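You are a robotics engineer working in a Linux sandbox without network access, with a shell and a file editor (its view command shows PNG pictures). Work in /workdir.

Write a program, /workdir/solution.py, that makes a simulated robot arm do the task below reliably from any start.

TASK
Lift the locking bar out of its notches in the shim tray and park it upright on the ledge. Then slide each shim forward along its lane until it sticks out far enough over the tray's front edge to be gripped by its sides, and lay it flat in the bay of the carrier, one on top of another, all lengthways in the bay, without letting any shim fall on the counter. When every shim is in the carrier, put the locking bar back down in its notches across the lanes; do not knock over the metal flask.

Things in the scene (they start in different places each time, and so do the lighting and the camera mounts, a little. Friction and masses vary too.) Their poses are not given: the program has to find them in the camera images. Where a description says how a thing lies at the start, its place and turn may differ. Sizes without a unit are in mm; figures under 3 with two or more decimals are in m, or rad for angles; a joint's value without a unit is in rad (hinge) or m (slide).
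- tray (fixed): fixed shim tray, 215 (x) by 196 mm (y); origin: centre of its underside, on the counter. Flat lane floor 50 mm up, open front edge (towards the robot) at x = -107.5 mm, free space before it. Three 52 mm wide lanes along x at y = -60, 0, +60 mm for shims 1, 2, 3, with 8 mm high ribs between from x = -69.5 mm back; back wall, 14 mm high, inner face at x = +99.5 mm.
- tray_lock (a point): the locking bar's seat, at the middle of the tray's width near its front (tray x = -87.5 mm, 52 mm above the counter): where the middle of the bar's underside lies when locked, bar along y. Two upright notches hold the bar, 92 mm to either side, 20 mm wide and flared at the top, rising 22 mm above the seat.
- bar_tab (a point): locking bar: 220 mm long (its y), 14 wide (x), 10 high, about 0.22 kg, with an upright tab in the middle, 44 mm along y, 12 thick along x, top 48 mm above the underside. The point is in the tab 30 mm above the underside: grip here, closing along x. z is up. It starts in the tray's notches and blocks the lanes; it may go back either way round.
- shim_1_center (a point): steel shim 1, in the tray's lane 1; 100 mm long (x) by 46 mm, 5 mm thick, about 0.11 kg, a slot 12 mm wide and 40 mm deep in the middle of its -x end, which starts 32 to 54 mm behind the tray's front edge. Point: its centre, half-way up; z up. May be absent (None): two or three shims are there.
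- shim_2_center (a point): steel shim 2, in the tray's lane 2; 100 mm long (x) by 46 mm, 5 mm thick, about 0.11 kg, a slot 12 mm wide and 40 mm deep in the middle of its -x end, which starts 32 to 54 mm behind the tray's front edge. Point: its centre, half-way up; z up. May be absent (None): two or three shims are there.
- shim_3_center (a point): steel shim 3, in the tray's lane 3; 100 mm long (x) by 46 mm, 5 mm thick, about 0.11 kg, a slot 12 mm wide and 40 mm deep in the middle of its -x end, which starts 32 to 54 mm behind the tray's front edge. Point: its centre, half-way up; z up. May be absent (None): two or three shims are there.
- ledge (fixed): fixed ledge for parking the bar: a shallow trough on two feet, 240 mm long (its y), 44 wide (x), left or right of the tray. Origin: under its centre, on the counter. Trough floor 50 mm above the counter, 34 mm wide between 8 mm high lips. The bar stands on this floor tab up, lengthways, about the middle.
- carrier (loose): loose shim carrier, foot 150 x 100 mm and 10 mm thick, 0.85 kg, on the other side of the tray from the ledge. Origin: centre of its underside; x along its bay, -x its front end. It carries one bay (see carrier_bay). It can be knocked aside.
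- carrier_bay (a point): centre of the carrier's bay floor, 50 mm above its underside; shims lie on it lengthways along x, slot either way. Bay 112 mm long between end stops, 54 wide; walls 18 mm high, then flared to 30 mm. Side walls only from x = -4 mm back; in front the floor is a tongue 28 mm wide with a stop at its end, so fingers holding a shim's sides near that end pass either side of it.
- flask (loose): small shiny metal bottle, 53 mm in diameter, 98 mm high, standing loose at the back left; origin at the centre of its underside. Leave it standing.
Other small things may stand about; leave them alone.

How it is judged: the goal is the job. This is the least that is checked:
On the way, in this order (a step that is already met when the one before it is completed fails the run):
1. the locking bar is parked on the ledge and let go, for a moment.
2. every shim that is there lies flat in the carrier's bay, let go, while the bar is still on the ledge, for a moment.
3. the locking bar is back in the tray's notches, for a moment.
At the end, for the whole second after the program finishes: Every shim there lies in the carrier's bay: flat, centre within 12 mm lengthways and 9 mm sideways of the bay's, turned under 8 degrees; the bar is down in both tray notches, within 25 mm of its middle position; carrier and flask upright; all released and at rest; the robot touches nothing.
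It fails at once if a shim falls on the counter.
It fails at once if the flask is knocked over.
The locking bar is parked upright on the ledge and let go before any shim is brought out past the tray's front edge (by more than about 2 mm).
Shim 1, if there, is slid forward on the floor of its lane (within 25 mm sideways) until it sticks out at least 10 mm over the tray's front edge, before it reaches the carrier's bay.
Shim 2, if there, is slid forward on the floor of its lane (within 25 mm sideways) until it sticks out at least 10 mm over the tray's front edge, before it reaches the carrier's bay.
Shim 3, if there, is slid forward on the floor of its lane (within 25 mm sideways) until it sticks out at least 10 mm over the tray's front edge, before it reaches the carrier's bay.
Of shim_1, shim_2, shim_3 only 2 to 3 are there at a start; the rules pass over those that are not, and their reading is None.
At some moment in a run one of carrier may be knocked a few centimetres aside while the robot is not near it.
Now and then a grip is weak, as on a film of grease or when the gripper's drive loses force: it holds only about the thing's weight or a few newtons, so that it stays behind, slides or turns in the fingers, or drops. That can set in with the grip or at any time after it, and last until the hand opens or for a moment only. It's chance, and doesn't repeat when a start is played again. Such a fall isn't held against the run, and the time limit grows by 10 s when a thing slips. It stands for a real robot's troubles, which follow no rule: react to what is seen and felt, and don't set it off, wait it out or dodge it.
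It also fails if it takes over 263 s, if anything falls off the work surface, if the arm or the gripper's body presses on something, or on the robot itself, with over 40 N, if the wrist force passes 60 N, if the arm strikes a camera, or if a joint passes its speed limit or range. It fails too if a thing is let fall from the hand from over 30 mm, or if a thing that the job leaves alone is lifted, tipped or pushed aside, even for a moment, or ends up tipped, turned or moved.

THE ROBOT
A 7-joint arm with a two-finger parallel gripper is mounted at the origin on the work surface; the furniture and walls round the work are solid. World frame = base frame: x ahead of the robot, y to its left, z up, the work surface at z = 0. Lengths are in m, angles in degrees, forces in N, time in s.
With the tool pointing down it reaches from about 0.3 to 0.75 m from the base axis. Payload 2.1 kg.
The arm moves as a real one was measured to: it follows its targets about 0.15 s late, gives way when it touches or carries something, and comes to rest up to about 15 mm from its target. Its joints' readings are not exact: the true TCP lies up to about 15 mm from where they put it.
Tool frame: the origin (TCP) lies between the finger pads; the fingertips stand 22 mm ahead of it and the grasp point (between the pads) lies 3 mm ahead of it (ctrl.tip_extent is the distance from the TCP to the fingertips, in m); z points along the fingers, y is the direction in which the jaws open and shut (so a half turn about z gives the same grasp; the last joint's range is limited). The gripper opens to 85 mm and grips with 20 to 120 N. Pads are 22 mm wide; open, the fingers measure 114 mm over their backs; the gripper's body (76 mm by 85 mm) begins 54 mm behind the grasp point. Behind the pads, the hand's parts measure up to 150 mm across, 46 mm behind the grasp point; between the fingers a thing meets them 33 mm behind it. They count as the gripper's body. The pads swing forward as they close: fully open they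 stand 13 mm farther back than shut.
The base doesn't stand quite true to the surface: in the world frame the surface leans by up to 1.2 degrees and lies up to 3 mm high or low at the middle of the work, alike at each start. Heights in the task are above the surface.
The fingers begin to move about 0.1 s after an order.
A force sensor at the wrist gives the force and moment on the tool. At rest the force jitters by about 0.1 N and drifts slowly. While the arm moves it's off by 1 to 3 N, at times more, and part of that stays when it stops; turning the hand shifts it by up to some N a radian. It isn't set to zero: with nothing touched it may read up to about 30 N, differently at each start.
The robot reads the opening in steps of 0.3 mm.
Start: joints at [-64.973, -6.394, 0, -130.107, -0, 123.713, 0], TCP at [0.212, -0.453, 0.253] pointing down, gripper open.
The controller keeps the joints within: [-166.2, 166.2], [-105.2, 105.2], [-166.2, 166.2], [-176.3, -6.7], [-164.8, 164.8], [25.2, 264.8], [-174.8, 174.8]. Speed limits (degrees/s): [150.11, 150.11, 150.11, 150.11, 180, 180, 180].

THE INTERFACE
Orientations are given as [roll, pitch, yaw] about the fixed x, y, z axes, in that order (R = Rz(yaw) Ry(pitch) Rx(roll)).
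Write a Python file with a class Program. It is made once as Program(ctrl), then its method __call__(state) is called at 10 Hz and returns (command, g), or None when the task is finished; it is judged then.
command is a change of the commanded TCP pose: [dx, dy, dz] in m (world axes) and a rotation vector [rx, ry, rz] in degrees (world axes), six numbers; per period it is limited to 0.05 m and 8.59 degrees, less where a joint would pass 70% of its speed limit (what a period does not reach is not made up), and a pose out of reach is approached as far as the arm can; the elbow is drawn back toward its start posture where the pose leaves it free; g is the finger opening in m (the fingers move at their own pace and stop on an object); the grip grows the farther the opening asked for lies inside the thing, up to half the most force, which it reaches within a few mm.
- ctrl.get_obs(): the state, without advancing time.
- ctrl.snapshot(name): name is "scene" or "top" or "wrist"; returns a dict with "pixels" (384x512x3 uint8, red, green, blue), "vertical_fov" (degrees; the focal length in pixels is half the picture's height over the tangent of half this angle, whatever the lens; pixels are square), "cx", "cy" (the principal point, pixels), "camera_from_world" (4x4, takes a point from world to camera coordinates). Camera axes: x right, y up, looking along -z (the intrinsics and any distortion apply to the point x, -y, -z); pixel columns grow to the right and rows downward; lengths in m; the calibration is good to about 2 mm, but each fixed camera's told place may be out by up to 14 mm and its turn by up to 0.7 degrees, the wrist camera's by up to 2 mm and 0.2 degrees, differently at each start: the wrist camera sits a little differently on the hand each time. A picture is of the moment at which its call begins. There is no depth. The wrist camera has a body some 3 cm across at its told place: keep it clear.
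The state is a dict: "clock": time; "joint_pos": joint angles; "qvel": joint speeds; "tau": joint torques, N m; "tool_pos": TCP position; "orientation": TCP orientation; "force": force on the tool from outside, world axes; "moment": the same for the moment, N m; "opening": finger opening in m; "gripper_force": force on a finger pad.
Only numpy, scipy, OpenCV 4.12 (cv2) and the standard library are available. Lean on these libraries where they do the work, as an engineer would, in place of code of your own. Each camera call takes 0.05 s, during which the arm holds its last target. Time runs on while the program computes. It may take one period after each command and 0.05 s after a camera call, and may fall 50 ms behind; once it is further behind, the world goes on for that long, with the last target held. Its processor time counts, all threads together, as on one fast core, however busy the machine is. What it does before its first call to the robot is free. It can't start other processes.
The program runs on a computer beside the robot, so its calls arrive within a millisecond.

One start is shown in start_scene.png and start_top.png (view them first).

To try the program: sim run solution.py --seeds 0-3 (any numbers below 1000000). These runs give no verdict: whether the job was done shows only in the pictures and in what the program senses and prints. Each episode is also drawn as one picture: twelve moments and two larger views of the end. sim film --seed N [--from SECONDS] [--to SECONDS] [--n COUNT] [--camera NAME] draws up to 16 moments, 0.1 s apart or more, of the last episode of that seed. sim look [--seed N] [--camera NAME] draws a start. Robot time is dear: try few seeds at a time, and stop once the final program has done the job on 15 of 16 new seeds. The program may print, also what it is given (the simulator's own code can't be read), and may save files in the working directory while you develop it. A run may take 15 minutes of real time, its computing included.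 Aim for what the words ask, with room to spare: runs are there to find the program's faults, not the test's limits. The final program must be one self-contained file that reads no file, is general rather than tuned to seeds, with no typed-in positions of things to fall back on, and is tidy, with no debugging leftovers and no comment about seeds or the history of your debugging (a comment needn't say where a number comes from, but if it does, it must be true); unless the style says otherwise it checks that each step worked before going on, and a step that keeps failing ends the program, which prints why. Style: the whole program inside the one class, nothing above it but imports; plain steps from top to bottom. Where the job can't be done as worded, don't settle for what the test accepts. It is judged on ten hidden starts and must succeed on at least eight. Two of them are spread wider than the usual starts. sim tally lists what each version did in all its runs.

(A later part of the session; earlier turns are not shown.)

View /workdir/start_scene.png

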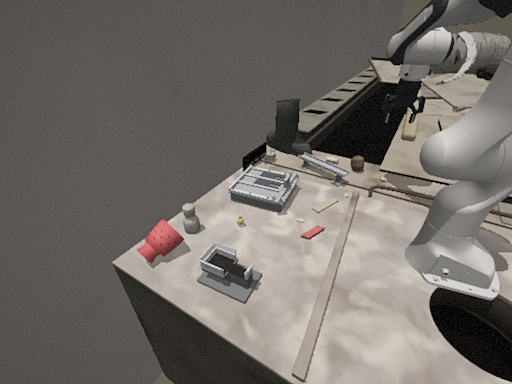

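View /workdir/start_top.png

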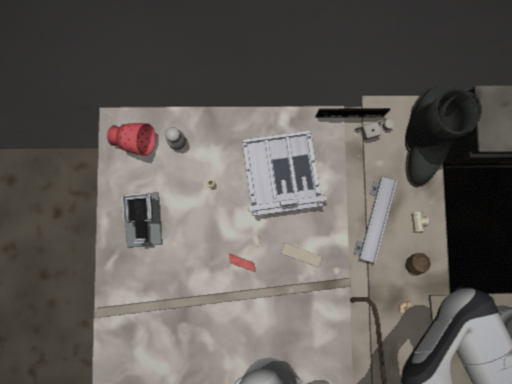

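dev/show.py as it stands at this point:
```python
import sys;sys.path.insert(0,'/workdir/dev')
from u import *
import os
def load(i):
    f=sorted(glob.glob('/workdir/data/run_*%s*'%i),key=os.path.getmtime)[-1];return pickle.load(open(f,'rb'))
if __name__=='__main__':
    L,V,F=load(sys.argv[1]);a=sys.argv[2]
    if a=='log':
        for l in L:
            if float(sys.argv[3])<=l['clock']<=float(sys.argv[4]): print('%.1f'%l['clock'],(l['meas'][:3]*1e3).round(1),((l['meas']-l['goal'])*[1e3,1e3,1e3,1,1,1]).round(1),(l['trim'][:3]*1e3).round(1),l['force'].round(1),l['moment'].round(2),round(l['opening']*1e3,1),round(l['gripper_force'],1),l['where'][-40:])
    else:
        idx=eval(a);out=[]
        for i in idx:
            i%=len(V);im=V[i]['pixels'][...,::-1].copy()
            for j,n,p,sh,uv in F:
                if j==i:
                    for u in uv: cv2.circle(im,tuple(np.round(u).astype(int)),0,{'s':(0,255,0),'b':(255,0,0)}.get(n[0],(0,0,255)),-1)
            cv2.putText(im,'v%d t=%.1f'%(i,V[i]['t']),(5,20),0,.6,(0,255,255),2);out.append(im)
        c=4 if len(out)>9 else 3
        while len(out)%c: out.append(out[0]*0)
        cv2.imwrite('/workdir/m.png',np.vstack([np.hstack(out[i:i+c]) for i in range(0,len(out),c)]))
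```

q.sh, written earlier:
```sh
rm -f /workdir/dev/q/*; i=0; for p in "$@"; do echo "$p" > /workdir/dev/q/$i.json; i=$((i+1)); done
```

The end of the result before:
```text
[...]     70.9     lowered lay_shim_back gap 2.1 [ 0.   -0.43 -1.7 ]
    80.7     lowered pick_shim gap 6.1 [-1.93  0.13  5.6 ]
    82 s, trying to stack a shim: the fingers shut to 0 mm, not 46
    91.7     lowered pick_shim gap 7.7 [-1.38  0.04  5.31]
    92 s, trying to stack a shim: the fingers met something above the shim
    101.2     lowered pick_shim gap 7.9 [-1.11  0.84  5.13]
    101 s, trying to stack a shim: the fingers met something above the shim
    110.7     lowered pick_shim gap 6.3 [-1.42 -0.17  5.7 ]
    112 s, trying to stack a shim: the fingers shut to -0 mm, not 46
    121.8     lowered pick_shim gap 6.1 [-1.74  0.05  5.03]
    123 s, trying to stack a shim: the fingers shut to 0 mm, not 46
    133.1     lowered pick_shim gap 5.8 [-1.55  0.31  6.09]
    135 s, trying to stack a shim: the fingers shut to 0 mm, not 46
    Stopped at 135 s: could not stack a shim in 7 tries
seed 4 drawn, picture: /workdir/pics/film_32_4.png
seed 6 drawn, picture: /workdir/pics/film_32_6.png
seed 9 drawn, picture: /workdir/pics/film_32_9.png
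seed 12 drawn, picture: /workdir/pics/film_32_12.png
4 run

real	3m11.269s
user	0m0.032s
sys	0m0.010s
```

```bash
cd /workdir; python3 dev/show.py 20383718571 log 66.4 72.2 | cut -c1-150; sim film --seed 12 --from 66.8 --to 72 --n 12 --camera wrist; sim film --seed 4 --from 109.5 --to 115 --n 12 --camera wrist; python3 dev/show.py 20383718571 "[23,24,25,26,30,31]"; cp m.png m1.png;  python3 dev/show.py 20383671235 "[28,57,58]"; cp m.png m2.png; python3 dev/show.py 20383486946 "[7,8,9]"; python3 -c "
import cv2,numpy as np
cv2.imwrite('m1.png',np.vstack([cv2.imread(f) for f in ('m1.png','m2.png','m.png')]))"; ls -t pics | head -2
```

View /workdir/m1.png

```text
66.5 [529.3 -20.9 132.9] [-0.   0.3  6.6 -0.1 -0.   0.1] [2.7 0.5 0.7] [ 1.8  5.9 -2.9] [-0.28  0.19  0.03] 43.4 61.1 over_shim/lay_shim_back/lower/lo
66.6 [529.5 -20.9 130.9] [ 0.1  0.3  6.7 -0.1 -0.   0.1] [2.6 0.4 0.7] [ 1.8  6.4 -1.3] [-0.31  0.2   0.03] 43.4 61.2 over_shim/lay_shim_back/lower/lo
66.7 [529.9 -20.9 129.6] [ 0.6  0.3  7.7 -0.1 -0.1  0.1] [2.4 0.3 0.7] [ 1.6  6.1 -0.2] [-0.32  0.2   0.02] 43.4 61.3 over_shim/lay_shim_back/lower/lo
66.8 [530.2 -20.9 128.7] [ 0.9  0.3  8.9 -0.1 -0.2  0.1] [2.1 0.1 0.7] [1.2 6.1 0.6] [-0.34  0.21  0.01] 43.4 61.4 over_shim/lay_shim_back/lower/lower
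66.9 [530.2 -20.8 127.6] [ 1.4  0.3  0.  -0.1 -0.2  0.2] [ 1.9  0.  -7.1] [0.7 6.  1.4] [-0.35  0.22  0.02] 43.4 61.5 ist/recover_shim/lay_shim_back/m
67.0 [530.  -20.7 126.4] [ 2.8  0.2 -1.2 -0.1 -0.3  0.2] [ 1.8 -0.1 -6.8] [0.7 6.  2.4] [-0.36  0.26  0.02] 43.4 61.7 ist/recover_shim/lay_shim_back/m
67.1 [529.7 -20.6 125.2] [ 4.9  0.1 -2.4 -0.1 -0.2  0.2] [ 1.6 -0.2 -6.2] [1.7 5.8 0.4] [-0.31  0.16  0.03] 45.4 11.6 ist/recover_shim/lay_shim_back/m
67.2 [528.7 -20.5 123.6] [ 7.  -0.1 -3.9 -0.1 -0.1  0.2] [ 1.5 -0.4 -5.5] [ 2.3  5.6 -0.4] [-0.35  0.01  0.04] 45.4 11.5 ist/recover_shim/lay_shim_bac
67.3 [527.9 -20.4 122.8] [10.1 -0.5 -4.7 -0.1 -0.1  0.2] [ 1.1 -0.5 -4.7] [ 2.3  5.8 -0.3] [-0.36 -0.1   0.04] 45.4 11.6 ist/recover_shim/lay_shim_bac
67.4 [526.8 -20.3 121.8] [13.2 -0.8 -5.7 -0.1  0.   0.2] [ 0.3 -0.6 -4. ] [ 2.7  5.9 -0.5] [-0.36 -0.08  0.04] 45.4 11.6 ist/recover_shim/lay_shim_bac
67.5 [524.8 -20.  120.4] [15.8 -1.1 -7.1 -0.   0.2  0.2] [-0.4 -0.6 -3.2] [ 3.2  5.6 -0.7] [-0.36 -0.1   0.04] 45.4 11.6 ist/recover_shim/lay_shim_bac
67.6 [521.4 -19.7 119.6] [17.1 -1.2 -7.8 -0.   0.3  0.1] [-1.2 -0.6 -2.5] [ 3.1  6.2 -0.3] [-0.36 -0.13  0.04] 45.4 11.7 ist/recover_shim/lay_shim_bac
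67.7 [516.6 -19.2 120. ] [17.2 -1.3 -7.4  0.   0.3  0.1] [-1.9 -0.6 -1.7] [ 3.1  5.7 -0.9] [-0.35 -0.08  0.04] 45.4 11.6 ist/recover_shim/lay_shim_bac
67.8 [510.7 -18.6 120.8] [16.1 -1.2 -6.6  0.   0.4  0.1] [-2.7 -0.7 -1. ] [ 3.1  6.  -1.7] [-0.33  0.01  0.03] 45.4 11.6 ist/recover_shim/lay_shim_bac
67.9 [504.2 -18.  121.4] [14.2 -1.1 -6.   0.   0.5  0. ] [-3.2 -0.7 -0.2] [ 2.1  6.3 -2.4] [-0.31  0.06  0.04] 45.4 11.5 ist/recover_shim/lay_shim_bac
68.0 [497.9 -17.4 121.8] [12.2 -1.  -5.6 -0.   0.4  0. ] [-3.3 -0.8  0.5] [ 1.9  6.8 -2.7] [-0.29  0.1   0.03] 45.4 11.5 ist/recover_shim/lay_shim_bac
68.1 [492.1 -16.9 122.1] [10.1 -0.9 -5.1 -0.   0.4  0. ] [-3.1 -0.9  1.3] [ 2.2  5.8 -2.6] [-0.28  0.14  0.04] 45.4 11.5 ist/recover_shim/lay_shim_bac
68.2 [486.9 -16.4 122.6] [ 8.  -0.8 -4.7 -0.   0.4  0. ] [-2.7 -0.9  2. ] [ 1.7  6.  -2.6] [-0.29  0.19  0.03] 45.4 11.4 ist/recover_shim/lay_shim_bac
68.3 [482.4 -16.  123.2] [ 6.  -0.7 -4.1 -0.   0.3  0. ] [-2.3 -1.   2.8] [ 1.8  6.2 -2.6] [-0.27  0.19  0.02] 45.4 11.4 ist/recover_shim/lay_shim_bac
68.4 [479.  -15.7 124.1] [ 4.1 -0.5 -3.2 -0.   0.2  0. ] [-1.8 -1.   3.5] [ 2.1  5.7 -2.3] [-0.28  0.19  0.04] 45.4 11.4 ist/recover_shim/lay_shim_bac
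68.5 [476.4 -15.4 125.1] [ 2.1 -0.3 -2.2 -0.   0.   0. ] [-1.5 -1.   4.1] [ 2.1  5.6 -2.5] [-0.27  0.2   0.01] 45.4 11.4 ist/recover_shim/lay_shim_bac
68.6 [474.7 -15.2 126.1] [ 1.4 -0.1  0.2 -0.  -0.1  0. ] [-1.2 -1.1  4.4] [ 2.1  5.7 -2.6] [-0.26  0.21  0.02] 45.4 11.5 ist/recover_shim/lay_shim_bac
68.7 [473.8 -15.1 127. ] [ 3.  -0.1  4.4 -0.  -0.1  0. ] [-1.  -1.1  4.4] [ 2.1  6.2 -2.8] [-0.26  0.2   0.02] 45.4 11.5 ist/recover_shim/lay_shim_bac
68.8 [473.2 -15.1 127.2] [ 5.4 -0.3  8.4 -0.  -0.2  0. ] [-0.8 -1.1  4.3] [ 2.1  5.8 -2.5] [-0.27  0.17  0.02] 45.4 11.5 ist/recover_shim/lay_shim_bac
68.9 [471.6 -15.1 125.6] [ 6.3 -0.4 10.  -0.  -0.1  0. ] [-0.7 -1.1  4. ] [ 2.6  5.9 -2.5] [-0.28  0.16  0.03] 45.4 11.5 ist/recover_shim/lay_shim_bac
69.0 [468.4 -15.  122.3] [ 4.2 -0.4  8.1 -0.  -0.1  0. ] [-0.4 -1.1  3.7] [ 2.2  6.6 -1.9] [-0.28  0.19  0.04] 45.4 11.4 ist/recover_shim/lay_shim_bac
69.1 [466.8 -14.8 119.7] [ 3.4 -0.3  7.   0.  -0.3  0. ] [-0.4 -1.   3.2] [2.9 6.3 0.6] [-0.35 -0.19  0.05] 45.4 11.7 ist/recover_shim/lay_shim_back/m
69.2 [466.8 -14.7 118.7] [ 5.1 -0.3  9.7  0.1 -0.6 -0. ] [-0.9 -1.   2.4] [2.9 6.  0.8] [-0.38 -0.21  0.04] 45.4 11.7 ist/recover_shim/lay_shim_back/m
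69.3 [466.3 -14.7 118. ] [ 6.8 -0.3 13.3  0.1 -0.7  0. ] [-1.5 -1.   1.7] [3.4 5.8 0.5] [-0.34 -0.31  0.07] 45.4 11.8 ist/recover_shim/lay_shim_back/m
69.4 [465.1 -14.7 116.5] [ 7.3 -0.3 15.5  0.1 -0.8  0. ] [-2.1 -0.9  0.9] [4.3 6.1 0.2] [-0.37 -0.49  0.07] 45.4 11.8 ist/recover_shim/lay_shim_back/m
69.5 [462.1 -14.6 113.3] [ 5.1 -0.3 13.8  0.1 -0.7  0. ] [-2.4 -0.9  0.2] [3.8 6.1 0.7] [-0.36 -0.47  0.07] 45.4 12.0 ist/recover_shim/lay_shim_back/m
69.6 [458.6 -14.4 108.8] [ 2.  -0.1 11.   0.1 -0.6  0. ] [-2.3 -0.9 -0.6] [3.6 6.3 0.5] [-0.35 -0.37  0.06] 45.4 12.1 ist/recover_shim/lay_shim_back/m
69.7 [456.1 -14.3 104.8] [ 0.5  0.  10.9  0.  -0.3  0. ] [-2.  -0.9 -1.3] [2.9 6.4 0.2] [-0.32 -0.26  0.06] 45.4 12.1 ist/recover_shim/lay_shim_back/m
69.8 [455.3 -14.2 102.3] [ 0.9  0.1 13.2  0.  -0.2 -0. ] [-1.6 -0.9 -2.1] [3.4 6.1 0.4] [-0.28 -0.23  0.08] 45.4 12.0 ist/recover_shim/lay_shim_back/m
69.9 [454.7 -14.1  99.7] [ 1.3  0.2 14.5  0.  -0.1 -0. ] [-1.2 -1.  -2.8] [3.  6.5 0.8] [-0.29 -0.25  0.08] 45.4 12.0 ist/recover_shim/lay_shim_back/m
70.0 [453.7 -14.1  95.4] [ 0.8  0.2 11.9 -0.   0.  -0. ] [-0.9 -1.  -3.6] [2.7 6.6 0.8] [-0.27 -0.18  0.08] 45.4 11.9 ist/recover_shim/lay_shim_back/m
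70.1 [453.3 -14.   91. ] [ 1.1  0.5  9.7 -0.  -0.  -0. ] [-0.6 -1.1 -3.6] [1.9 7.4 4.1] [-0.3  -0.05  0.08] 45.4 11.5 over_shim/lay_shim_back/lower/lo
70.2 [453.2 -14.   88. ] [ 1.1  0.5  8.5 -0.  -0.  -0.1] [-0.6 -1.2 -3.6] [2.7 7.1 3.7] [-0.24  0.01  0.05] 45.4 10.9 over_shim/lay_shim_back/lower/lo
70.3 [452.6 -14.1  85.5] [ 0.4  0.5  7.7 -0.1  0.1 -0.1] [-0.6 -1.4 -3.6] [2.1 7.1 3.4] [-0.18  0.11  0.04] 45.4 10.3 over_shim/lay_shim_back/lower/lo
70.4 [451.4 -14.1  83.1] [-0.7  0.4  6.5 -0.1  0.2 -0.1] [-0.4 -1.5 -3.6] [1.8 7.5 2.7] [-0.14  0.21  0.03] 45.4 9.6 over_shim/lay_shim_back/lower/low
70.5 [450.6 -14.3  80.7] [-1.6  0.3  5.2 -0.1  0.3 -0.1] [ 0.2 -1.6 -3.6] [1.4 7.1 2. ] [-0.13  0.25  0.04] 45.4 8.8 over_shim/lay_shim_back/lower/low
70.6 [450.1 -14.4  78.5] [-2.   0.1  4.1 -0.1  0.4 -0.1] [ 0.9 -1.6 -3.6] [1.4 6.7 1.7] [-0.1   0.29  0.03] 45.4 7.9 over_shim/lay_shim_back/lower/low
70.7 [450.1 -14.5  76.7] [-2.   0.   3.3 -0.1  0.4 -0.1] [ 1.6 -1.7 -3.6] [1.5 6.9 0.9] [-0.1   0.33  0.04] 45.4 7.0 over_shim/lay_shim_back/lower/low
70.8 [450.3 -14.7  75.1] [-1.8 -0.1  2.7 -0.1  0.3 -0.1] [ 2.2 -1.6 -3.6] [1.2 6.6 0.4] [-0.12  0.34  0.02] 45.4 6.0 over_shim/lay_shim_back/lower/low
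70.9 [450.7 -14.8  73.6] [-1.5 -0.2  0.  -0.1  0.2 -0. ] [ 2.2 -1.6 -4.7] [1.5 6.6 0.3] [-0.14  0.33  0.03] 45.4 5.0 rsist/recover_shim/lay_shim_back/
71.0 [451.  -14.9  72.1] [-1.1 -0.3 -1.5 -0.1  0.2 -0. ] [ 2.2 -1.6 -4.7] [ 1.5  6.8 -0.2] [-0.15  0.32  0.03] 45.4 3.9 rsist/recover_shim/lay_shim_ba
71.1 [451.4 -15.2  70.7] [-0.7 -0.7 -2.9 -0.2  0.1 -0. ] [ 2.2 -1.6 -4.7] [ 1.8  6.4 -1.5] [-0.27  0.14  0.04] 57.3 0.0 rsist/recover_shim/lay_shim_ba
71.2 [451.4 -15.2  69.9] [-0.8 -0.6 -3.7 -0.1  0.1 -0. ] [ 2.2 -1.6 -4.7] [ 2.1  6.4 -1.9] [-0.26  0.15  0.04] 58.0 0.0 rsist/recover_shim/lay_shim_ba
71.3 [451.6 -15.4  69.9] [-0.6 -0.8 -3.7 -0.2  0.  -0. ] [ 2.2 -1.6 -4.7] [ 1.9  6.1 -1.5] [-0.28  0.17  0.02] 58.0 0.0 rsist/recover_shim/lay_shim_ba
71.4 [451.7 -15.5  69.9] [-0.5 -1.  -3.7 -0.2 -0.  -0. ] [ 2.2 -1.6 -4.7] [ 2.1  6.1 -1.5] [-0.26  0.15  0.03] 58.0 0.0 rsist/recover_shim/lay_shim_ba
71.5 [451.7 -15.5  69.9] [-0.5 -1.  -6.1 -0.2 -0.  -0. ] [-2.2  1.6  4. ] [ 2.1  6.1 -1.4] [-0.27  0.15  0.03] 58.0 0.0 ecover_shim/lay_shim_back/rise
71.6 [451.7 -15.5  69.9] [ -0.4  -1.  -12.7  -0.2  -0.   -0. ] [-2.2  1.6  4. ] [ 2.   6.  -1.5] [-0.29  0.15  0.03] 58.0 0.0 ecover_shim/lay_shim_bac
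71.7 [452.5 -14.4  70.8] [  0.3   0.2 -21.3  -0.   -0.1   0. ] [-2.2  1.6  4. ] [ 1.8  5.5 -2.2] [-0.27  0.18  0.03] 58.0 0.0 ecover_shim/lay_shim_bac
71.8 [454.7 -12.8  75.4] [  2.6   1.7 -28.    0.1  -0.5   0.1] [-2.2  1.6  4. ] [ 1.7  6.4 -1.8] [-0.26  0.16  0.03] 58.0 0.0 ecover_shim/lay_shim_bac
71.9 [456.1 -12.6  83.4] [  4.    2.  -31.8   0.2  -0.6   0.1] [-2.2  1.6  4. ] [ 1.6  5.8 -1.5] [-0.27  0.16  0.03] 58.0 0.0 ecover_shim/lay_shim_bac
72.0 [457.1 -13.2  94.4] [  4.9   1.4 -32.1   0.2  -0.6   0. ] [-2.2  1.6  4. ] [ 3.2  6.2 -1.6] [-0.28  0.15  0.02] 58.0 0.0 ecover_shim/lay_shim_bac
72.1 [457.4 -13.6 107.1] [  5.3   0.9 -28.9   0.2  -0.6  -0. ] [-2.2  1.6  4. ] [ 2.8  6.5 -1.3] [-0.27  0.15  0.03] 58.0 0.0 ecover_shim/lay_shim_bac
72.2 [457.2 -13.8 120. ] [  5.1   0.8 -22.6   0.2  -0.7  -0.1] [-2.2  1.6  4. ] [ 2.4  6.  -1.1] [-0.27  0.18  0.02] 58.0 0.0 ecover_shim/lay_shim_bac
picture: /workdir/pics/part_3_12.png
picture: /workdir/pics/part_4_4.png
part_4_4.png
part_3_12.png
```

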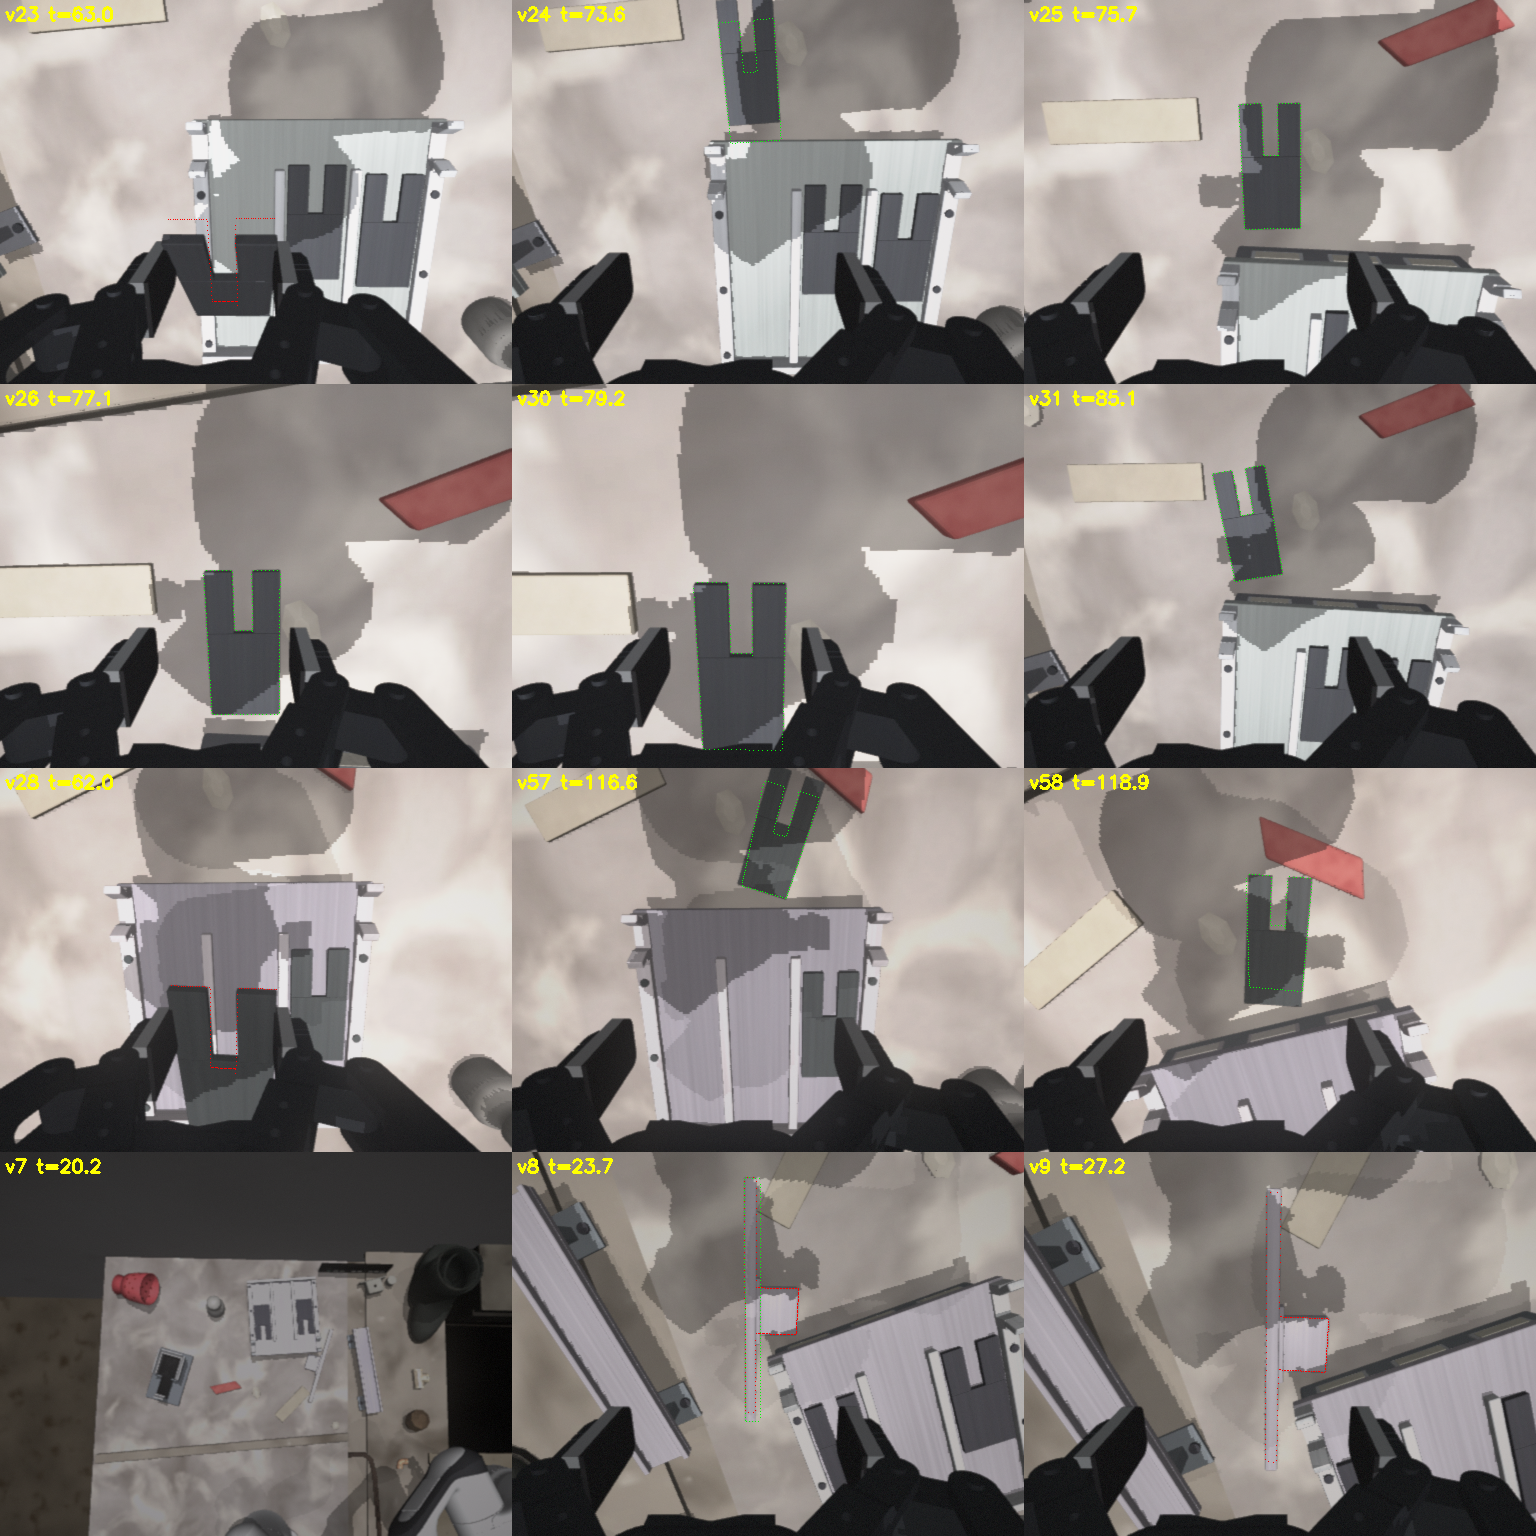

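```bash
cd /workdir && cat -n solution.py | sed -n 1,450p
```

```bash
cd /workdir && cat -n solution.py | sed -n 450,900p
```

```bash
cd /workdir && cat dev/mk.py dev/inj.py dev/q.sh dev/show.py dev/off.py dev/o5.py; sim tally | tail -30
```

```text
     1	import itertools
     2	
     3	import cv2
     4	import numpy as np
     5	from scipy.spatial.transform import Rotation
     6	
     7	
     8	class Program:
     9	    """Parks the locking bar, stacks the shims in the carrier and puts the bar back.
    10	
    11	    Things are found by fitting models of their edges: roughly in the top camera, then closely
    12	    in the wrist camera, whose fits share the error of the joint readings and so cancel it.
    13	    Heights are finished by touch. The steps are generators that yield one command per period.
    14	    A step that goes wrong raises InterruptedError and is tried again; RuntimeError ends the run.
    15	
    16	    Poses are 4x4 matrices in m. The hand's frame is the tool's turned over, so that its z points
    17	    up when the fingers point down. Edge models and boxes are written in mm.
    18	    """
    19	
    20	    TRIES = 7
    21	    LANES = (-0.06, 0.0, 0.06)
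    22	    FLOOR = 0.05                    # height of the floors of the lanes, the ledge and the bay
    23	    FRONT = -0.1075                 # the tray's front edge
    24	    SEAT = (-0.0875, 0.0, 0.052)    # the bar's seat in the tray
    25	    SHIM_LENGTH, SHIM_WIDTH, SHIM_THICKNESS = 0.1, 0.046, 0.005
    26	    TAB_THICKNESS, PAD_WIDTH = 0.012, 0.022
    27	    OVERHANG = 0.04                 # leaves a shim's centre of mass 13 mm inside the front edge
    28	    SHIM_GRIP = 0.02                # from a shim's slotted end to the middle of the pads
    29	    BAR_GRIP = 0.037                # from the bar's underside up to the TCP
    30	    WIDE_OPEN, SHIM_OPEN, BAR_OPEN = 0.085, 0.058, 0.038
    31	    FIRM = 30.0                     # least pad force, in N, that counts as a grip
    32	    CARRY = 0.145                   # TCP height at which a held thing clears everything
    33	
    34	    def __init__(self, ctrl):
    35	        self.build_models()
    36	        self.ctrl = ctrl
    37	        self.state = ctrl.get_obs()
    38	        self.home = self.hand()
    39	        self.sent = self.vector(self.home)
    40	        self.goals = [self.sent] * 3
    41	        self.trim = np.zeros(6)
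    42	        self.free_force = self.state["force"]
    43	        self.jaws = self.WIDE_OPEN
    44	        self.held_width, self.held_boxes = None, []
    45	        self.last_held = self.home
    46	        self.tip = ctrl.tip_extent
    47	        self.set_down = False           # the thing in work was put down safely and needs no search
    48	        self.stacked = 0
    49	        self.steps = self.job()
    50	
    51	    def __call__(self, state):
    52	        self.state = state
    53	        try:
    54	            return next(self.steps, None)
    55	        except RuntimeError as reason:
    56	            print(f"Stopped at {state['clock']:.0f} s: {reason}")
    57	            return None
    58	
    59	    # ------------------------------------------------------------------ the job
    60	    def job(self):
    61	        self.survey()
    62	        yield from self.persist("inspect the ledge", self.inspect_ledge, self.back_off)
    63	        yield from self.persist("inspect the tray", self.inspect_tray, self.back_off)
    64	        yield from self.persist("park the bar", self.park_bar, self.recover_bar)
    65	        while self.waiting:
    66	            self.lane, in_tray = self.waiting.pop(0)
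    67	            self.shim = self.tray @ in_tray
    68	            yield from self.persist("stack a shim", self.stack_shim, self.recover_shim)
    69	            self.stacked += 1
    70	        yield from self.persist("put the bar back", self.replace_bar, self.recover_bar)
    71	        print(f"Done at {self.state['clock']:.0f} s: {self.stacked} shims stacked, bar back in its notches")
    72	
    73	    def persist(self, purpose, step, recover):
    74	        for attempt in range(self.TRIES):
    75	            try:
    76	                if attempt:
    77	                    yield from recover()
    78	                return (yield from step())
    79	            except InterruptedError as trouble:
    80	                print(f"{self.state['clock']:.0f} s, trying to {purpose}: {trouble}")
    81	                self.halt()
    82	        raise RuntimeError(f"could not {purpose} in {self.TRIES} tries")
    83	
    84	    @staticmethod
    85	    def check(condition, trouble):
    86	        if not condition:
    87	            raise InterruptedError(trouble)
    88	
    89	    # ------------------------------------------------------------------ finding the fixtures
    90	    def survey(self):
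    91	        """Rough poses of the tray, the ledge and the carrier from the top camera."""
    92	        self.first_view = self.look("top")
    93	        poses = []
    94	        for name, model, turns in (("tray", self.tray_model, range(-45, 46, 3)),
    95	                                   ("ledge", self.ledge_model, range(0, 180, 3)),
    96	                                   ("carrier", self.empty_carrier_model, range(0, 360, 8))):
    97	            pose, share = self.locate_from_above(model, self.first_view, self.frame(0.52), (0.3, 0.55), turns)[0]
    98	            if share < 0.4:
    99	                raise RuntimeError(f"the top camera does not show the {name}")
   100	            poses.append(pose)
   101	        self.tray, self.ledge, self.carrier = poses
   102	
   103	    def inspect_ledge(self):
   104	        yield from self.move(self.facing_out(self.ledge @ self.frame(z=0.21, yaw=90)))
   105	        guesses = self.spread(self.ledge, z=(-0.012, 0, 0.012), yaw=(-3, -1.5, 0, 1.5, 3))
   106	        ledge, share = self.locate(self.ledge_model, self.look(), guesses, 0.05, height=0.01, tilt=0.3)
   107	        self.check(share > 0.45, "it is not in sight")
   108	        self.ledge = ledge
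   109	
   110	    def inspect_tray(self):
   111	        """The tray's pose, which lanes hold shims and where, and where the bar lies."""
   112	        yield from self.move(self.tray @ self.frame(z=0.22))
   113	        view = self.look()
   114	        guesses = self.spread(self.tray, z=(-0.012, 0, 0.012), yaw=(-3, -1.5, 0, 1.5, 3))
   115	        tray, share = self.locate(self.tray_model, view, guesses, 0.05, height=0.01, tilt=1.2)
   116	        self.check(share > 0.5, "it is not in sight")
   117	        self.tray, self.ledge, self.carrier = tray, self.level(self.ledge, tray), self.level(self.carrier, tray)
   118	        self.waiting = []
   119	        for lane in self.LANES:
   120	            guess = tray @ self.frame(-0.015, lane, self.FLOOR + self.SHIM_THICKNESS / 2)
   121	            shim, share = self.locate(self.shim_model, view, [guess], (0.03, 0.008))
   122	            if share > 0.5:
   123	                self.waiting.append((lane, self.relative(tray, shim)))
   124	        self.check(len(self.waiting) >= 2, "fewer than two shims are in sight")
   125	        self.bar, _ = self.locate_seated_bar(view)
   126	
   127	    def carrier_model(self):
   128	        return self.loaded_carrier_model if self.stacked else self.empty_carrier_model
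   129	
   130	    def find_carrier(self):
   131	        """Looks down on the carrier, and from higher up all round if it has been knocked aside."""
   132	        last_seen = self.carrier
   133	        for ahead in (0.0, 0.14, -0.12, None):
   134	            for _ in range(2):
   135	                yield from self.move(self.carrier @ self.frame(0.035, 0, 0.18))
   136	                guesses = self.spread(self.carrier, z=(-0.004, 0, 0.004), yaw=range(-6, 7, 2))
   137	                carrier, share = self.locate(self.carrier_model(), self.look(), guesses, 0.05, height=0.004)
   138	                if share < 0.55:
   139	                    break
   140	                moved, self.carrier = self.distance(carrier, self.carrier), self.level(carrier, self.tray)
   141	                if moved < 0.02:
   142	                    return
   143	            if ahead is None:
   144	                raise RuntimeError("the carrier is no longer anywhere near where it stood")
   145	            yield from self.move(last_seen @ self.frame(ahead + 0.035, 0, 0.32))
   146	            guesses = self.spread(last_seen, x=np.arange(-1, 2) * 0.08 + ahead, y=np.arange(-3, 4) * 0.08,
   147	                                  yaw=range(-42, 43, 7))
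   148	            carrier, share = self.locate(self.carrier_model(), self.look(), guesses, 0.045, height=0.002,
   149	                                         cell=0.0025, count=5)
   150	            if share > 0.4:
   151	                self.carrier = self.level(carrier, self.tray)
   152	
   153	    # ------------------------------------------------------------------ the bar
   154	    def park_bar(self):
   155	        if self.held_width is None:
   156	            yield from self.pick_bar()
   157	        yield from self.set_bar_on_ledge()
   158	
   159	    def replace_bar(self):
   160	        if self.held_width is None:
   161	            yield from self.pick_bar()
   162	        yield from self.set_bar_in_notches()
   163	        yield from self.move(self.tray @ self.frame(-0.02, 0, 0.21))
   164	        view = self.look()
   165	        self.refit_tray(view)
   166	        self.bar, share = self.locate_seated_bar(view)
   167	        self.set_down = share > 0.3
   168	        self.check(share > 0.3 and abs(self.relative(self.tray, self.bar)[1, 3]) < 0.017,
   169	                   "it is not seen in the middle of its notches")
   170	
   171	    def pick_bar(self):
   172	        """Grips the tab, lifts a little to see that the bar comes along, then lifts it clear."""
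   173	        self.jaws, self.set_down = self.BAR_OPEN, False
   174	        grip = self.relative(self.bar, self.facing_out(self.bar @ self.frame(z=self.BAR_GRIP, yaw=90)))
   175	        yield from self.move(self.frame(z=0.07) @ self.bar @ grip)
   176	        in_tray = self.relative(self.tray, self.bar)
   177	        if self.distance(in_tray, self.frame(*self.SEAT)) < 0.03:
   178	            self.refit_tray(self.look())
   179	            self.bar = self.tray @ in_tray
   180	        grasp = self.bar @ grip
   181	        gap = yield from self.lower(grasp)
   182	        self.check(gap < 0.012, "the fingers met something above the tab")
   183	        yield from self.grip(self.TAB_THICKNESS, [(-115, 115, -9, 9, -39, -25), (-25, 25, -7, 7, -25, 12)])
   184	        self.gripped_tab_edge = self.tab_edge()
   185	        for height in (grasp[2, 3] + 0.025, self.CARRY):
   186	            yield from self.rise(height)
   187	            if not self.bar_in_hand():
   188	                yield from self.put_back(grasp, self.BAR_OPEN)
   189	        self.bar = None
   190	
   191	    def set_bar_on_ledge(self):
   192	        target = self.facing_out(self.ledge @ self.frame(z=self.FLOOR + self.BAR_GRIP, yaw=90))
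   193	        yield from self.move(self.frame(z=0.055) @ target, speed=0.2)
   194	        self.bar = target @ self.frame(z=-self.BAR_GRIP, yaw=90)
   195	        # A bar that has turned in the fingers touches with one end first and is pressed level.
   196	        gap = yield from self.lower(target, touch=2.5 if self.bar_in_hand() else 9.0)
   197	        self.check(gap > -0.009, "the bar found nothing to stand on")
   198	        yield from self.release(self.BAR_OPEN)
   199	        yield from self.rise(self.CARRY)
   200	
   201	    def set_bar_in_notches(self):
   202	        place = self.frame(*self.SEAT)
   203	        carrier = self.relative(self.tray @ place, self.carrier)
   204	        side = np.sign(carrier[1, 3])
   205	        if self.distance(carrier, self.frame(y=0.11 * side)) < 0.11:    # keep the bar's end clear of it
   206	            place = place @ self.frame(y=-0.008 * side)
   207	        seat = self.relative(self.tray, self.facing_out(self.tray @ place @ self.frame(z=self.BAR_GRIP, yaw=90)))
   208	        yield from self.move(self.frame(z=0.055) @ self.tray @ seat, speed=0.2)
   209	        self.check(self.bar_in_hand(), "the bar slid in the fingers")
   210	        # The last shim held showed where the middle of the jaws lies as the camera sees it.
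   211	        seat = seat @ self.frame(y=-(self.in_hand @ self.shim_grip())[1, 3])
   212	
   213	        def track():
   214	            self.refit_tray(self.look())
   215	            return self.tray @ seat
   216	
   217	        self.bar = self.tray @ place
   218	        gap = yield from self.lower(track(), touch=4.0, track=track)
   219	        self.check(abs(gap) < 0.006, f"the bar stopped {1e3 * gap:.0f} mm above its seat")
   220	        yield from self.release(self.BAR_OPEN)
   221	        yield from self.rise(self.CARRY)
   222	
   223	    def recover_bar(self):
   224	        """Stands a bar that is still held on the ledge for a fresh grip, or finds one that fell."""
   225	        yield from self.back_off()
   226	        if self.held_width is not None:
   227	            self.bar = None
   228	            yield from self.set_bar_on_ledge()
   229	        elif not self.set_down:
   230	            postures = [self.standing_bar_model, self.toppled_bar_model]
   231	            places = yield from self.find_changes(postures)
   232	            for rough in places[:2] + ([] if self.bar is None else [self.bar]):
   233	                model, pose = yield from self.inspect_fallen(postures, rough)
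   234	                if model is self.toppled_bar_model:
   235	                    return (yield from self.stand_bar_up(pose))
   236	                if model is self.standing_bar_model:
   237	                    self.bar = pose
   238	                    return
   239	            # Upright in the notches or the trough it hardly shows; there the next grip will tell.
   240	            if self.bar is None:
   241	                raise RuntimeError("the bar fell and is not to be seen")
   242	
   243	    def stand_bar_up(self, toppled):
   244	        """Grips a toppled bar by its tab's ends and, turning it upright, stands it on the ledge.
   245	        The hand leans 30 degrees one way at the counter and so 60 the other way at the ledge."""
   246	        self.jaws = 0.064
   247	        grasp = toppled @ self.frame(0.03, 0, 0.006, pitch=30) @ self.frame(z=0.019)
   248	        grip = self.relative(toppled, self.facing_out(grasp))
   249	        yield from self.move(self.frame(z=0.12) @ toppled @ grip)
   250	        yield from self.move(self.frame(z=0.05) @ toppled @ grip, speed=0.1)
   251	        gap = yield from self.lower(toppled @ grip, touch=2.5)
   252	        self.check(gap < 0.008, "the fingers met something above the toppled bar")
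   253	        yield from self.grip(0.044, [])
   254	        yield from self.rise(0.17)
   255	        ways = [self.ledge @ self.frame(z=self.FLOOR, yaw=yaw) for yaw in (0, 180)]
   256	        standing = max(ways, key=lambda way: way[:2, 0] @ (way - self.tray)[:2, 3])
   257	        target = standing @ self.frame(0.007, pitch=-90) @ grip
   258	        yield from self.move(self.frame(z=0.07) @ target, speed=0.15)
   259	        yield from self.lower(target, touch=4.0)
   260	        yield from self.release(0.064)
   261	        self.bar = standing
   262	        yield from self.rise(0.19)
   263	
   264	    def locate_seated_bar(self, view):
   265	        seat = self.tray @ self.frame(*self.SEAT)
   266	        return self.locate(self.bar_ends_model, view, [seat], (0.004, 0.024), turn=0.3, cell=0.001)
   267	
   268	    def tab_edge(self):
   269	        """How far from the jaws' middle the tab's top seems to end against the black finger beyond
   270	        it. The camera looks from one side, so this shrinks by 1 mm for every 6 the tab slides down."""
   271	        view = self.look()
   272	        far_side = -np.sign(self.apply(np.linalg.inv(self.hand()), view["eye"])[1])
   273	        across = np.arange(-0.002, 0.008, 0.0001)
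   274	        top = [[(x, far_side * y, 0.048 - self.BAR_GRIP) for y in across] for x in np.linspace(-0.006, 0.006, 9)]
   275	        profile = self.sample(view["green"], self.project(view, self.apply(self.hand(), top))).mean(0)
   276	        return across[np.argmax(profile[:-8] - profile[8:]) + 4]
   277	
   278	    def bar_in_hand(self):
   279	        return self.tab_edge() > self.gripped_tab_edge - 0.001 and self.firm()
   280	
   281	    # ------------------------------------------------------------------ the shims
   282	    def stack_shim(self):
   283	        if self.shim is None and self.held_width is None:
   284	            return
   285	        if self.held_width is None:
   286	            if self.needs_sliding():
   287	                yield from self.slide_shim()
   288	                self.jaws = self.SHIM_OPEN
   289	                yield from self.find_carrier()
   290	            yield from self.pick_shim()
   291	        yield from self.lay_shim()
   292	
   293	    def needs_sliding(self):
   294	        """Whether the shim lies on the lane floor with too little of it beyond the front edge."""
   295	        shim = self.relative(self.tray, self.shim)
   296	        x, y, z = shim[:3, 3]
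   297	        on_floor = abs(x) < 0.11 and abs(y) < 0.08 and abs(z - self.FLOOR - self.SHIM_THICKNESS / 2) < 0.005
   298	        return on_floor and shim[0, 0] > 0.95 and self.FRONT + self.SHIM_LENGTH / 2 - x < self.OVERHANG - 0.006
   299	
   300	    def slide_shim(self):
   301	        """Sets the shut fingers on the lane floor behind the shim and pushes it forward."""
   302	        self.jaws = 0.0
   303	        shim = self.relative(self.tray, self.shim)
   304	        lane = min(self.LANES, key=lambda y: abs(y - shim[1, 3]))
   305	        behind = min(shim[0, 3] + self.SHIM_LENGTH / 2 + self.PAD_WIDTH, 0.08)
   306	        yield from self.move(self.tray @ self.frame(behind, lane, self.CARRY), precision=None)
   307	        yield from self.move(self.tray @ self.frame(behind, lane, 0.115))
   308	        self.refit_tray(self.look())
   309	        floor = self.FLOOR + self.ctrl.tip_extent
   310	        gap = yield from self.lower(self.tray @ self.frame(behind, lane, floor), touch=2.5)
   311	        self.check(abs(gap) < 0.009, "the fingers did not find the lane floor")
   312	        self.tip = self.ctrl.tip_extent + gap
   313	        rear = self.FRONT - self.OVERHANG + self.SHIM_LENGTH
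   314	        end = self.tray @ self.frame(rear + self.PAD_WIDTH / 2, lane, floor + gap)
   315	        yield from self.move(end, speed=0.05, precision=0.0015, press=2.0)
   316	        self.shim = self.overhanging(lane)
   317	        yield from self.rise(self.CARRY - 0.02)
   318	
   319	    def overhanging(self, lane):
   320	        return self.tray @ self.frame(self.FRONT - self.OVERHANG + self.SHIM_LENGTH / 2, lane,
   321	                                      self.FLOOR + self.SHIM_THICKNESS / 2)
   322	
   323	    def shim_grip(self):
   324	        """The hand's pose on a shim. The fingertips, 2.7 mm farther back than when shut, end only
   325	        1.5 mm below it, so that they clear a shim already in the bay."""
   326	        return self.frame(self.SHIM_GRIP - self.SHIM_LENGTH / 2, 0, self.tip - 0.0042 - self.SHIM_THICKNESS / 2)
   327	
   328	    def pick_shim(self):
   329	        """Grips the slotted end, lifts a little to see that the shim stays level, then lifts it clear."""
   330	        self.jaws, self.set_down = self.SHIM_OPEN, False
   331	        yield from self.move(self.frame(z=0.065) @ self.shim @ self.shim_grip())
   332	        view, guesses = self.look(), self.spread(self.shim, yaw=(-8, -4, 0, 4, 8))
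   333	        model = self.bay_shim_model if self.distance(self.shim, self.carrier) < 0.04 else self.shim_model
   334	        shim, share = self.locate(model, view, guesses, 0.02, cell=0.001)
   335	        self.check(share > 0.45, "the shim is not where it should be")
   336	        self.shim = shim
   337	        self.check(not self.needs_sliding(), "the shim does not stick out far enough")
   338	
   339	        def track():
   340	            shim, share = self.locate(model, self.look(), [self.shim], 0.003, turn=0.2, cell=0.001)
   341	            if share > 0.6:
   342	                self.shim = shim
   343	            return self.shim @ self.shim_grip()
   344	
   345	        gap = yield from self.lower(shim @ self.shim_grip(), track=track)
   346	        grasp = self.shim @ self.shim_grip()
   347	        self.check(gap < 0.007, "the fingers met something above the shim")
   348	        yield from self.grip(self.SHIM_WIDTH, [(-23, 83, -25, 25, -22, -12)])
   349	        self.in_hand = np.linalg.inv(self.shim_grip())
   350	        for height in (grasp[2, 3] + 0.028, self.CARRY):
   351	            yield from self.rise(height)
   352	            in_hand = self.shim_in_hand()
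   353	            if in_hand is not None and self.firm():
   354	                self.in_hand = in_hand
   355	                continue
   356	            self.check(in_hand is not None or height < self.CARRY, "the shim turned in the fingers")
   357	            yield from self.put_back(grasp, self.SHIM_OPEN)
   358	
   359	    def shim_in_hand(self):
   360	        """The shim's pose in the hand, or None if it no longer lies level where it was gripped."""
   361	        view = self.look(mask_held=False)
   362	        expected = self.hand() @ self.in_hand
   363	        shim, share = self.locate(self.held_shim_model, view, [expected], 0.003, height=0.003, tilt=(0.1, 4.0), cell=0.0005)
   364	        in_hand = self.relative(self.hand(), shim)
   365	        if share > 0.5 and abs(in_hand[2, 0]) < 0.09:
   366	            return self.frame(*in_hand[:3, 3], self.heading(in_hand))
   367	        return None
   368	
   369	    def bay(self):
   370	        """Where the present shim belongs."""
   371	        return self.carrier @ self.frame(z=self.FLOOR + (self.stacked + 0.5) * self.SHIM_THICKNESS)
   372	
   373	    def lay_shim(self):
   374	        """Lowers the shim into the bay, steering by the carrier's front end, until it rests."""
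   375	        grip = np.linalg.inv(self.in_hand)
   376	
   377	        def refit(reach, turn):
   378	            """Follows the carrier by a little, and tells whether a little was enough."""
   379	            carrier, share = self.locate(self.carrier_model(), self.look(), [self.carrier], reach, turn=turn, cell=0.001)
   380	            change = self.relative(self.carrier, carrier)
   381	            found = share > 0.5 and np.linalg.norm(change[:2, 3]) < 0.01 and abs(self.heading(change)) < 1.5
   382	            if found:
   383	                self.carrier = carrier
   384	            return found
   385	
   386	        def track():
   387	            refit(0.003, 0.1)
   388	            return self.bay() @ grip
   389	
   390	        yield from self.move(self.frame(z=0.065) @ self.bay() @ grip, speed=0.2)
   391	        if not refit(0.012, 2.0):
   392	            yield from self.find_carrier()
   393	            yield from self.move(self.frame(z=0.065) @ self.bay() @ grip, speed=0.2)
   394	            self.check(refit(0.012, 2.0), "the carrier is not in sight")
   395	        self.shim = self.bay()
   396	        gap = yield from self.lower(self.bay() @ grip, touch=2.5, depth=0.002, track=track)
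   397	        self.check(gap < 0.0105, f"the shim stopped {1e3 * gap:.0f} mm above its place")
   398	        yield from self.release(self.SHIM_OPEN)
   399	        yield from self.rise(self.CARRY)
   400	        self.shim = yield from self.inspect_bay()
   401	        self.check(self.lies_in_bay(self.shim), "the shim is not seen lying flat in the bay")
   402	
   403	    def inspect_bay(self):
   404	        """The pose of the uppermost shim in or on the bay, or None."""
   405	        yield from self.move(self.carrier @ self.frame(0, 0, self.CARRY))
   406	        view = self.look()
   407	        carrier, share = self.locate(self.loaded_carrier_model, view, [self.carrier], 0.008, turn=0.5, cell=0.001)
   408	        if share > 0.5:
   409	            self.carrier = carrier
   410	        turns = (-4, -2, 0, 2, 4)
   411	        flat = self.locate(self.bay_shim_model, view, self.spread(self.bay(), yaw=turns), (0.008, 0.006),
   412	                           height=0.003, cell=0.001, count=2)
   413	        if flat[1] > 0.6:
   414	            return flat[0]
   415	        guesses = self.spread(self.bay(), z=(0.008, 0.018, 0.03), yaw=range(-16, 17, 4), pitch=(-16, -8, 0, 8, 16))
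   416	        perched = self.locate(self.bay_shim_model, view, guesses, 0.03, height=0.005, tilt=8, count=6)
   417	        shim, share = perched if perched[1] > flat[1] + 0.1 else flat
   418	        return shim if share > 0.4 else None
   419	
   420	    def lies_in_bay(self, shim):
   421	        if shim is None:
   422	            return False
   423	        offset = self.relative(self.bay(), shim)
   424	        return np.all(np.abs(offset[:3, 3]) < [0.01, 0.007, 0.007]) and abs(offset[0, 0]) > 0.99 and offset[2, 2] > 0.996
   425	
   426	    def recover_shim(self):
   427	        """Ends with the shim held level, or lying at self.shim, or safe in the bay (self.shim is None)."""
   428	        yield from self.back_off()
   429	        if self.held_width is not None:
   430	            yield from self.rise(0.2)
   431	            yield from self.move(self.tray @ self.frame(-0.05, self.lane, 0.2), speed=0.2)
   432	            if self.shim_in_hand() is not None and self.firm():
   433	                yield from self.find_carrier()
   434	                return
   435	            yield from self.lay_shim_back()
   436	        if self.set_down:
   437	            return
   438	        if self.shim is not None and self.distance(self.shim, self.last_held) < 0.07 < self.distance(self.shim, self.bay()):
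   439	            _, self.shim = yield from self.inspect_fallen([self.shim_model], self.shim)
   440	            if self.shim is not None:
   441	                return
   442	        for rough in (yield from self.find_changes([self.shim_model])):
   443	            if self.distance(rough, self.bay()) > 0.05:
   444	                _, self.shim = yield from self.inspect_fallen([self.shim_model], rough)
   445	                if self.shim is not None and not self.lies_in_bay(self.shim):
   446	                    return
   447	        yield from self.find_carrier()
   448	        self.shim = yield from self.inspect_bay()
   449	        self.check(self.shim is not None, "the shim is nowhere to be seen")
   450	        if self.lies_in_bay(self.shim):
```

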